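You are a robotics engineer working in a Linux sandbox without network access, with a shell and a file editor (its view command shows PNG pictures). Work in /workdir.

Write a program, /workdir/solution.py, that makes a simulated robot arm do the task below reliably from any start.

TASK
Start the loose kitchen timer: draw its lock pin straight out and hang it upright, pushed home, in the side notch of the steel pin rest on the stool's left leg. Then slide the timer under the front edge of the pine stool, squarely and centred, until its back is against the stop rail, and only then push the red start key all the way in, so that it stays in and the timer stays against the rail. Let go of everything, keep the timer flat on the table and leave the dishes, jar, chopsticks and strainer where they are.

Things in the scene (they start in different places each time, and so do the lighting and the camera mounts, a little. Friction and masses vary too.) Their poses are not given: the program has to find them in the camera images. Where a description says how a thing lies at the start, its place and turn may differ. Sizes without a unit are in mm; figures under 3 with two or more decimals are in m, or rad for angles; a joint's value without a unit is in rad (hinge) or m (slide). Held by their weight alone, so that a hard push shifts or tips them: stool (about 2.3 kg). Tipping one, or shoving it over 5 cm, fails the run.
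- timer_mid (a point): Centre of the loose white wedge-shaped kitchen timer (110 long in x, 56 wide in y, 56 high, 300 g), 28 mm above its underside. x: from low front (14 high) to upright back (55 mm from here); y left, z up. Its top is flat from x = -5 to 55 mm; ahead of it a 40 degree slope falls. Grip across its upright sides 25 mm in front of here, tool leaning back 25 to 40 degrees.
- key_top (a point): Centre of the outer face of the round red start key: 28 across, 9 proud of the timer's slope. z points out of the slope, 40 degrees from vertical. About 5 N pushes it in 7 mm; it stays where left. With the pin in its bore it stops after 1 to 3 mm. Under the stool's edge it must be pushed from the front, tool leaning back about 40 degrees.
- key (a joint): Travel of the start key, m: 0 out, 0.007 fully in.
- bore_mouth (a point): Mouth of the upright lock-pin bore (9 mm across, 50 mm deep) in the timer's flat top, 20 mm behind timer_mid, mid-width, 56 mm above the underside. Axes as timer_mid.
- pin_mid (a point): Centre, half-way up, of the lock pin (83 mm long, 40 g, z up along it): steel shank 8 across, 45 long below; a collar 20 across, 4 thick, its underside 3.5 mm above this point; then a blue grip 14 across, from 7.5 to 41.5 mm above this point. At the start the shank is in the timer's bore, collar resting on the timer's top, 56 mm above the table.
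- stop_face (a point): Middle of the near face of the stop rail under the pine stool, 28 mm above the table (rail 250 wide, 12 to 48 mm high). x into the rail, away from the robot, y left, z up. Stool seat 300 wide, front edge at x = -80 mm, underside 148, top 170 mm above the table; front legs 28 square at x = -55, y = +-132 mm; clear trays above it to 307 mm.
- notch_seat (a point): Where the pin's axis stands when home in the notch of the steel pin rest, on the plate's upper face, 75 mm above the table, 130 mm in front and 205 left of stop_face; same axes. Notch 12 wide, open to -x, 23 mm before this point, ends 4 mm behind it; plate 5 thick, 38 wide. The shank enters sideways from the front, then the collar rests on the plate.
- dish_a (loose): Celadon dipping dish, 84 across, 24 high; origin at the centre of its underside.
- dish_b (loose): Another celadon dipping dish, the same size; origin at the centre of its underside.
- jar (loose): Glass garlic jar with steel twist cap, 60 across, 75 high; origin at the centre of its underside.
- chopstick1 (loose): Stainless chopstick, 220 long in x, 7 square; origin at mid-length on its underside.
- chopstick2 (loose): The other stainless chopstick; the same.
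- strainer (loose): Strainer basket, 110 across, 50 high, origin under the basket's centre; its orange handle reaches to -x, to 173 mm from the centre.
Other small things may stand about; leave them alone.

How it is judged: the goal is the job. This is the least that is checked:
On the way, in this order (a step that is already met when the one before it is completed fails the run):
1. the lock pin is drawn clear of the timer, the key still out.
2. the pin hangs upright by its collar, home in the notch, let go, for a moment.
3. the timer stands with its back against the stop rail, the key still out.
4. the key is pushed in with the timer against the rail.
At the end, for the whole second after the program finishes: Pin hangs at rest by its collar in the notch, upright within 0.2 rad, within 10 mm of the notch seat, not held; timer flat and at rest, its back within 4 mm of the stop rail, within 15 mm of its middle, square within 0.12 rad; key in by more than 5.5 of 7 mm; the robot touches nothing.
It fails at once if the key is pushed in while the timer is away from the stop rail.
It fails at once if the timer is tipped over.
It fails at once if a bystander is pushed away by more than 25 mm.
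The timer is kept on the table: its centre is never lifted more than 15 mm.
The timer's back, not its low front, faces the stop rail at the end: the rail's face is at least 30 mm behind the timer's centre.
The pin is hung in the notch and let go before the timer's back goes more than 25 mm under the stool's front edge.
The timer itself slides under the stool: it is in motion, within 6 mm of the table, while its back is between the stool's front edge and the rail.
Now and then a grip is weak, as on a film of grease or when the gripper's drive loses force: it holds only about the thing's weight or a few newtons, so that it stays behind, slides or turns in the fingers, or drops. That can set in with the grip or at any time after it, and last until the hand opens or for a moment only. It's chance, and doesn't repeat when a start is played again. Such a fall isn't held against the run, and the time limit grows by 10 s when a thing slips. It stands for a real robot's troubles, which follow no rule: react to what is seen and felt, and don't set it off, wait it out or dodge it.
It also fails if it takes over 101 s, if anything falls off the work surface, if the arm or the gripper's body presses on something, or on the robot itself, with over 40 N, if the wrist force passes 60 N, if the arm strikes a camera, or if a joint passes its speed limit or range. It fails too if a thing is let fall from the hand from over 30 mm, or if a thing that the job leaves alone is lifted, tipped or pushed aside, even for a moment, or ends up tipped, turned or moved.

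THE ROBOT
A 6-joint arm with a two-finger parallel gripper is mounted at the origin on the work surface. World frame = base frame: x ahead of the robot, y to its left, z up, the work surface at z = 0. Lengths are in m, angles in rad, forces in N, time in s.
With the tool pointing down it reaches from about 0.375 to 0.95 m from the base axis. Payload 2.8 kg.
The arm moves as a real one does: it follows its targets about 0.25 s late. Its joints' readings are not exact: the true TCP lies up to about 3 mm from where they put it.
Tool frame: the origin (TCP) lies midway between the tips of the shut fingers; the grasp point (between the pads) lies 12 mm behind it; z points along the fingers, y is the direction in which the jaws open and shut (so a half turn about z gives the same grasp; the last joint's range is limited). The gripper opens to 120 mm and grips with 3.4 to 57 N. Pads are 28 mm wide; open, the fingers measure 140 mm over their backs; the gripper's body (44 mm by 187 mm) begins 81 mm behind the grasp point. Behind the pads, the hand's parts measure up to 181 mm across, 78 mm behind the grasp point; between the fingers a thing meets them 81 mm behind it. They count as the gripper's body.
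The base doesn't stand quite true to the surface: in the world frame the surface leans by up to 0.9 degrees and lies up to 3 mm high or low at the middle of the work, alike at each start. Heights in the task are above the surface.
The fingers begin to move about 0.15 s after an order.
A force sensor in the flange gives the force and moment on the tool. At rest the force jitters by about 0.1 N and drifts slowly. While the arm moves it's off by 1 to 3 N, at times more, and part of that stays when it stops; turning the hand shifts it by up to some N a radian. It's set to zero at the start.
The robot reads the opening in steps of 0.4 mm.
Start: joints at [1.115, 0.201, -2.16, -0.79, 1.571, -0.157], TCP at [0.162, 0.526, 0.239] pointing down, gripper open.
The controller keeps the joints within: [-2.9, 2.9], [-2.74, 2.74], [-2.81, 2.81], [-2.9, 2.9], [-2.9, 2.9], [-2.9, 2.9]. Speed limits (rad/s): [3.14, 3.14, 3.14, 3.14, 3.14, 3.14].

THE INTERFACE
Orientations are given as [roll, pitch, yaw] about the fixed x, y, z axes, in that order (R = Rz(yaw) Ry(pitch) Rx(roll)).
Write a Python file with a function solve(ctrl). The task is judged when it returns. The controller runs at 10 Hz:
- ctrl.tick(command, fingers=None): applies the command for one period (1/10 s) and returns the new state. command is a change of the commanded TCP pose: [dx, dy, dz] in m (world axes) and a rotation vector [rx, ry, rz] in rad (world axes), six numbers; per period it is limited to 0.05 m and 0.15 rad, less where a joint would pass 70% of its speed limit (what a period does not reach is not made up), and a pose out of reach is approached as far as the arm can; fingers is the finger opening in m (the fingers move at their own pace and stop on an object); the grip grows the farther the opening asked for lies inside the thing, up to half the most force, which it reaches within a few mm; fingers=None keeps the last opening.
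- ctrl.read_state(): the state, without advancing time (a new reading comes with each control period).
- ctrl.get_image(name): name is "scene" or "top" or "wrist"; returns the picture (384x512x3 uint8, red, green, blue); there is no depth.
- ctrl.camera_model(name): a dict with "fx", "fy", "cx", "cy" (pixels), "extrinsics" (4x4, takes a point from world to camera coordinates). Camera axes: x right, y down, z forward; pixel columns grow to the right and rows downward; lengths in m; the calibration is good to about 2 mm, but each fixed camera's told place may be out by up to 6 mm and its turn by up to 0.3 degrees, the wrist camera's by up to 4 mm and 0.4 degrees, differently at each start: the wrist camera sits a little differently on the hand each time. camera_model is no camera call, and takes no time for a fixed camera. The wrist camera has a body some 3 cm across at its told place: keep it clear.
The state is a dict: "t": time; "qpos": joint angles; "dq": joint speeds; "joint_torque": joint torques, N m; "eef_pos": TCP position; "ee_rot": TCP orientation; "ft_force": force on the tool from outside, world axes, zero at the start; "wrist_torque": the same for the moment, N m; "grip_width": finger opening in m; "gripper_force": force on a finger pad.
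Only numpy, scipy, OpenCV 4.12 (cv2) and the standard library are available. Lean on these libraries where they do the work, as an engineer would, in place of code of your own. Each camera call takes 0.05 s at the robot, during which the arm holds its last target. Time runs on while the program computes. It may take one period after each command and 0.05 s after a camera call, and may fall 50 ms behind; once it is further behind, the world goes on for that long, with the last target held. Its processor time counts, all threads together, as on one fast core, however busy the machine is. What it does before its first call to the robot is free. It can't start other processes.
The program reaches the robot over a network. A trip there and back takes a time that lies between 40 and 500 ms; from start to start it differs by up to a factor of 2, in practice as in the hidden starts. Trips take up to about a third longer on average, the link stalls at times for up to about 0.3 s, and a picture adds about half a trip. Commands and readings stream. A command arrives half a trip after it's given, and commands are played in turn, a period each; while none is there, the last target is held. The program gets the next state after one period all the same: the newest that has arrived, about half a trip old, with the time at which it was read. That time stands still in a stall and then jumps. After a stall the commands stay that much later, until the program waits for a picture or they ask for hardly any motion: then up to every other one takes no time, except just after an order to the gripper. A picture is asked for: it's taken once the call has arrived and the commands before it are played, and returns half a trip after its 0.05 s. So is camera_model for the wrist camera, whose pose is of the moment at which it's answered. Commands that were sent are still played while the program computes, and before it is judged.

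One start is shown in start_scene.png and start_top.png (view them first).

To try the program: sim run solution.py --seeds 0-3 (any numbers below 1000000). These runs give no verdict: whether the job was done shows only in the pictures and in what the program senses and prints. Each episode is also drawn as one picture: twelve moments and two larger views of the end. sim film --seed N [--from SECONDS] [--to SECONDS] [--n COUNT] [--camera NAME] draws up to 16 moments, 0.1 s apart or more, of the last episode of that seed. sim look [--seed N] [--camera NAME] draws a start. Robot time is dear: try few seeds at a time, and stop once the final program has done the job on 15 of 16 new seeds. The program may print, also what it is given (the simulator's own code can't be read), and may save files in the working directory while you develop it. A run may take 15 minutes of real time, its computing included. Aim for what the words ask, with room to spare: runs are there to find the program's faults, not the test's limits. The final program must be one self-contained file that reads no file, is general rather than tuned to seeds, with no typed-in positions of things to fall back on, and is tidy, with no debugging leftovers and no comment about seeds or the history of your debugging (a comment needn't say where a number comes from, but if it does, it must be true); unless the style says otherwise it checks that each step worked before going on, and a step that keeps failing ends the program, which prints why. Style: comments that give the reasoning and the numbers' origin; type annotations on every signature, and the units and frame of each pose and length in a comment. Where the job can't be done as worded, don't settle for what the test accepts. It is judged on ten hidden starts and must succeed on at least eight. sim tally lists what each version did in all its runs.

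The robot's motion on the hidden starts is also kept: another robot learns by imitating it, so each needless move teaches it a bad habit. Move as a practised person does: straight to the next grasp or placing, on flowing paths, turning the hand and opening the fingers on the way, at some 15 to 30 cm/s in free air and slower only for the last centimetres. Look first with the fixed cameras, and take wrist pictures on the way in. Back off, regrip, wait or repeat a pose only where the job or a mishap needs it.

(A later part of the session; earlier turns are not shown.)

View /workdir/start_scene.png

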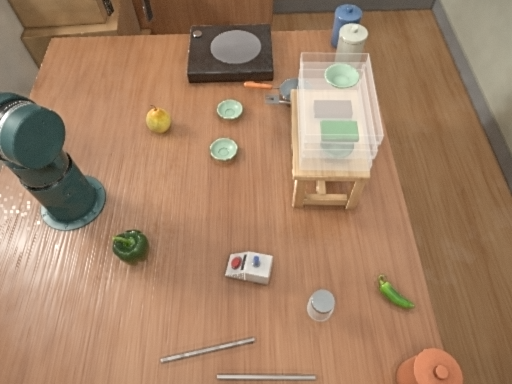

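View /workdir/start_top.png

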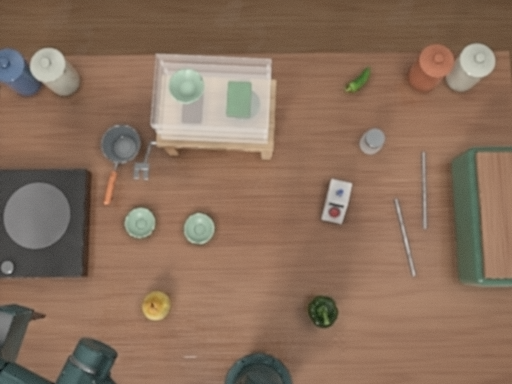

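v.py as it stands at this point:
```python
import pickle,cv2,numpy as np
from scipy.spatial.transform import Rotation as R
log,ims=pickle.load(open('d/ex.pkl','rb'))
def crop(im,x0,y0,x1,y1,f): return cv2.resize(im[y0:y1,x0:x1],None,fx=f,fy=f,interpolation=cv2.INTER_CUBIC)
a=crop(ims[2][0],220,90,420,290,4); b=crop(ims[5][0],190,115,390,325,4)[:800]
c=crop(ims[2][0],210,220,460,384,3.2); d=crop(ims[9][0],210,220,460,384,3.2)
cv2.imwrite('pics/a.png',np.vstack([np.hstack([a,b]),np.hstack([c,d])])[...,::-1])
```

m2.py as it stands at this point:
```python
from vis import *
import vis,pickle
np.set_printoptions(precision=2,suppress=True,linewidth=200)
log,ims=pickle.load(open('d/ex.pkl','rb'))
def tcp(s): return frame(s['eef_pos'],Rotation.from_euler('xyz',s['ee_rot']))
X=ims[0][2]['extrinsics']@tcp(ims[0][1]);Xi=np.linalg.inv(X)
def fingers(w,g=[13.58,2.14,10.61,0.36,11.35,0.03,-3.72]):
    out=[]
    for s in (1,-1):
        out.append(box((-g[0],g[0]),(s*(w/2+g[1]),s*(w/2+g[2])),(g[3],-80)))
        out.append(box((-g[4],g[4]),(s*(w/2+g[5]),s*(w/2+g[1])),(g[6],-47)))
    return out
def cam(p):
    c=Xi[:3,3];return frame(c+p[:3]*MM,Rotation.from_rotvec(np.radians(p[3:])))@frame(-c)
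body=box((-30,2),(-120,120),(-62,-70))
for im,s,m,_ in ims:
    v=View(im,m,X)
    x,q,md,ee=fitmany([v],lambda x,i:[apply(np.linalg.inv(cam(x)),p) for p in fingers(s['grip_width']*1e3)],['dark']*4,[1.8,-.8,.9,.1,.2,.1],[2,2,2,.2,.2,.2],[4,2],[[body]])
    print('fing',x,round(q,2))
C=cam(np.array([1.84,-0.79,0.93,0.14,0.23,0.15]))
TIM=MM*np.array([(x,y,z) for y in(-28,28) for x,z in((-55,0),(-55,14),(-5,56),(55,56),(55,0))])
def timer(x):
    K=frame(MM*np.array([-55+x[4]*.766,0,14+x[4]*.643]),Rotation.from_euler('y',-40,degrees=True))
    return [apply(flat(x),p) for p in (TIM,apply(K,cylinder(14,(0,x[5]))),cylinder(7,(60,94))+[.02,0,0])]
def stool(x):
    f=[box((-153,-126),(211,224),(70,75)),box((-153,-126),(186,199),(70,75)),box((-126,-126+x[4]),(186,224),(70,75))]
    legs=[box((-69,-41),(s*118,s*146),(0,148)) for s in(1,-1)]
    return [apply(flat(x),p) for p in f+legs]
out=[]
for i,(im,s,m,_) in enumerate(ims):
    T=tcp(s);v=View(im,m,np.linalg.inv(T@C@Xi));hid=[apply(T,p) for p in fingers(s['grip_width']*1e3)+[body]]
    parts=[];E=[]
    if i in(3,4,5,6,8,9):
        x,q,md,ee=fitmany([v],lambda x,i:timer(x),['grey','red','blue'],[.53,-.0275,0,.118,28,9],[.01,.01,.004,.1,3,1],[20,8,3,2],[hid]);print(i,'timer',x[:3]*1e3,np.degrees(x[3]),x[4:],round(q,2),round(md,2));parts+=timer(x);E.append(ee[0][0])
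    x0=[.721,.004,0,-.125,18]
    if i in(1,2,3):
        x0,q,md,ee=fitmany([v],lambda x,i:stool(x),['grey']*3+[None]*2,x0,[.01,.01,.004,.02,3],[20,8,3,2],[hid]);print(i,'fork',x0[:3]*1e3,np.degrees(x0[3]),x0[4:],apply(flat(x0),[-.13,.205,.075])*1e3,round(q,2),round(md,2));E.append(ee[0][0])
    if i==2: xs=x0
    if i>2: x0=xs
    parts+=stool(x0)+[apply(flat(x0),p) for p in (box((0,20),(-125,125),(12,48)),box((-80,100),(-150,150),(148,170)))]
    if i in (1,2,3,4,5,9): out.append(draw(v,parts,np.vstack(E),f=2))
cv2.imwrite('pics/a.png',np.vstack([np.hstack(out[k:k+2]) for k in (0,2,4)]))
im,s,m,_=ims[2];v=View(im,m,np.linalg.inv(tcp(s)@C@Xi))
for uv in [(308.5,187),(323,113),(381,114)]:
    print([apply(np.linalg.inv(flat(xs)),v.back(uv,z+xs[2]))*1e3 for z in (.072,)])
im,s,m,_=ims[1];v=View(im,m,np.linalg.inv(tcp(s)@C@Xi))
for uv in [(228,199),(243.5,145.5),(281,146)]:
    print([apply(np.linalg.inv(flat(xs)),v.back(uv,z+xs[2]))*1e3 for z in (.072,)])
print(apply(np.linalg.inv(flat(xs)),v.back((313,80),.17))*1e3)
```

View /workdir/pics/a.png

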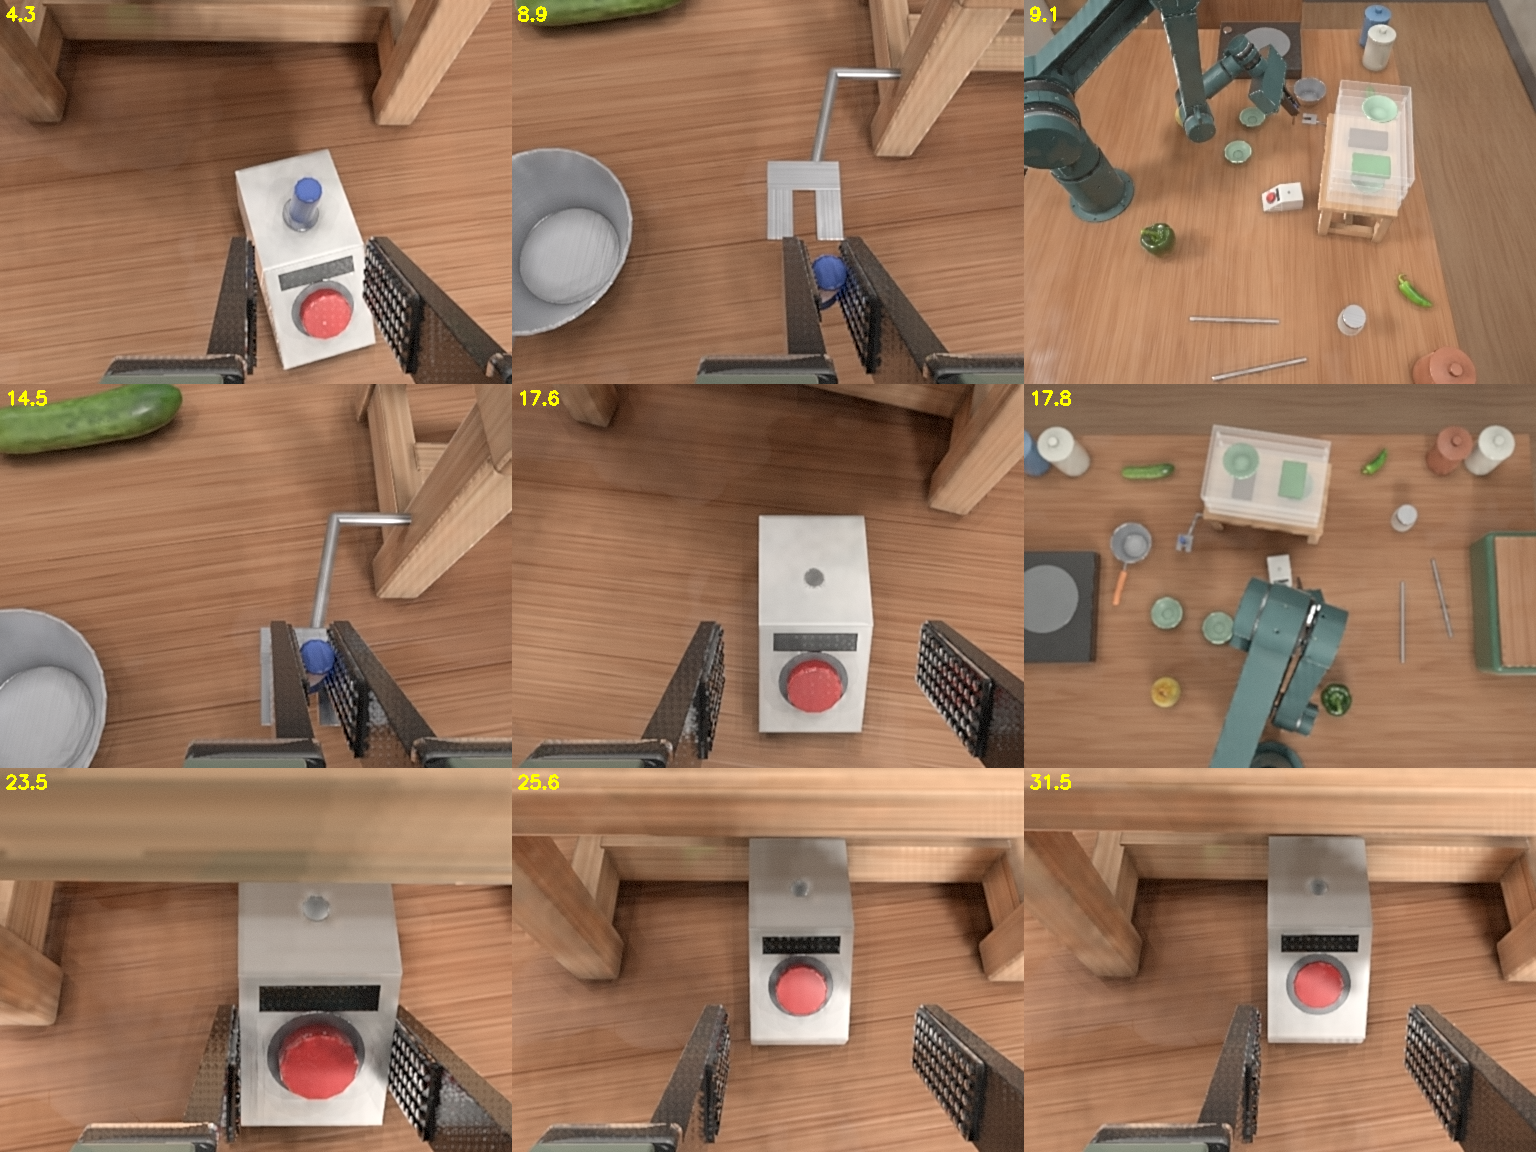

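```bash
cd /workdir; cat > m3.py <<'E'
exec(open('m2.py').read().split('out=[]\nfor i,(im')[0].replace("print('fing'","(lambda *a:0)('fing'"))
idx=(3,4,5,6,8,9)
def views(C):
    V=[];H=[]
    for i in idx:
        im,s,m,_=ims[i];T=tcp(s);V.append(View(im,m,np.linalg.inv(T@C@Xi)));H.append([apply(T,p) for p in fingers(s['grip_width']*1e3)+[body]])
    return V,H
def timer(x,p=None):
    d=x[6]
    TIM=MM*np.array([(a,y,z) for y in(-28-d,28+d) for a,z in((-55-x[10],0),(-55-x[10],14),(-5,56),(55+x[11],56),(55+x[11],0))])
    K=frame(MM*np.array([-55+x[4]*.766,0,14+x[4]*.643]),Rotation.from_euler('y',-40,degrees=True))
    return [apply(flat(x if p is None else p),q) for q in (TIM,apply(K,cylinder(x[7],(0,x[5]))),cylinder(x[8],(60,x[9]))+[.02,0,0])]
V,H=views(C)
x0=[.528,-.028,0,.122,31,9,0,14,7,94,0,0]
def model(x,i): return timer(x,x[:4]+np.r_[x[12+4*i:16+4*i]])
x,q,md,ee=fitmany(V,model,['grey','red','blue'],x0+[0]*24,[.01,.01,.004,.1,3,1,1,1,1,2,1,1]+[.0002,.0002,.0002,.002]*6,[8,3,2,2],H)
print(x[:3]*1e3,x[3:12],q,md);print(x[12:].reshape(6,4)*1e3)
for i in range(6):
    for keep in (['grey','red','blue'],['grey',None,None]):
        p,q,md,_=fitmany([V[i]],lambda p,j:timer(x,p),keep,x[:4],[.01,.01,.004,.1],[4,2],[H[i]]);print(p[:3]*1e3,round(q,2),end='  ')
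    print()
E
python3 m3.py
```

```text
[528.92 -27.99  -1.73] [ 0.12 31.47  7.91  0.56 13.68  6.04 94.03 -0.72  0.43] 0.952433628318584 0.25258403598501766
[[-0.11  0.23 -0.15  0.01]
 [-0.35 -0.   -0.13  0.26]
 [ 0.11 -0.38  0.06 -0.26]
 [-0.    0.08  0.05  0.32]
 [ 0.01 -0.01 -0.03 -0.56]
 [ 0.34  0.07  0.2   0.24]]
[529.19 -28.07  -3.31] 0.98  [529.38 -28.05  -3.42] 1.0  
[528.27 -27.97  -1.65] 0.97  [528.1  -27.8   -1.19] 1.0  
[529.05 -28.43  -1.66] 0.97  [529.12 -28.39  -1.78] 0.99  
[528.76 -27.9   -1.21] 1.0  [528.72 -27.88  -1.07] 0.99  
[529.51 -27.88  -2.67] 0.91  [529.36 -27.88  -2.62] 0.9  
[529.22 -27.87  -0.45] 0.91  [528.76 -27.9    0.28] 0.88
```

```bash
cd /workdir; cat > v.py <<'E'
import pickle,cv2,numpy as np
ev=pickle.load(open('d/r0.pkl','rb'));I=[e[2] for e in ev if e[0]=='img']
def crop(im,x0,y0,x1,y1,f): return cv2.resize(im[y0:y1,x0:x1],None,fx=f,fy=f,interpolation=cv2.INTER_CUBIC)
a=np.hstack([crop(I[3],270,230,370,330,5),crop(I[5],270,230,370,330,5),crop(I[4],240,80,290,130,10)])
b=np.hstack([crop(I[9],240,170,340,270,5),crop(I[10],245,168,345,268,5),crop(I[7],135,130,185,180,10)])
cv2.imwrite('pics/a.png',np.vstack([a,b])[...,::-1])
E
python3 v.py
```

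View /workdir/pics/a.png

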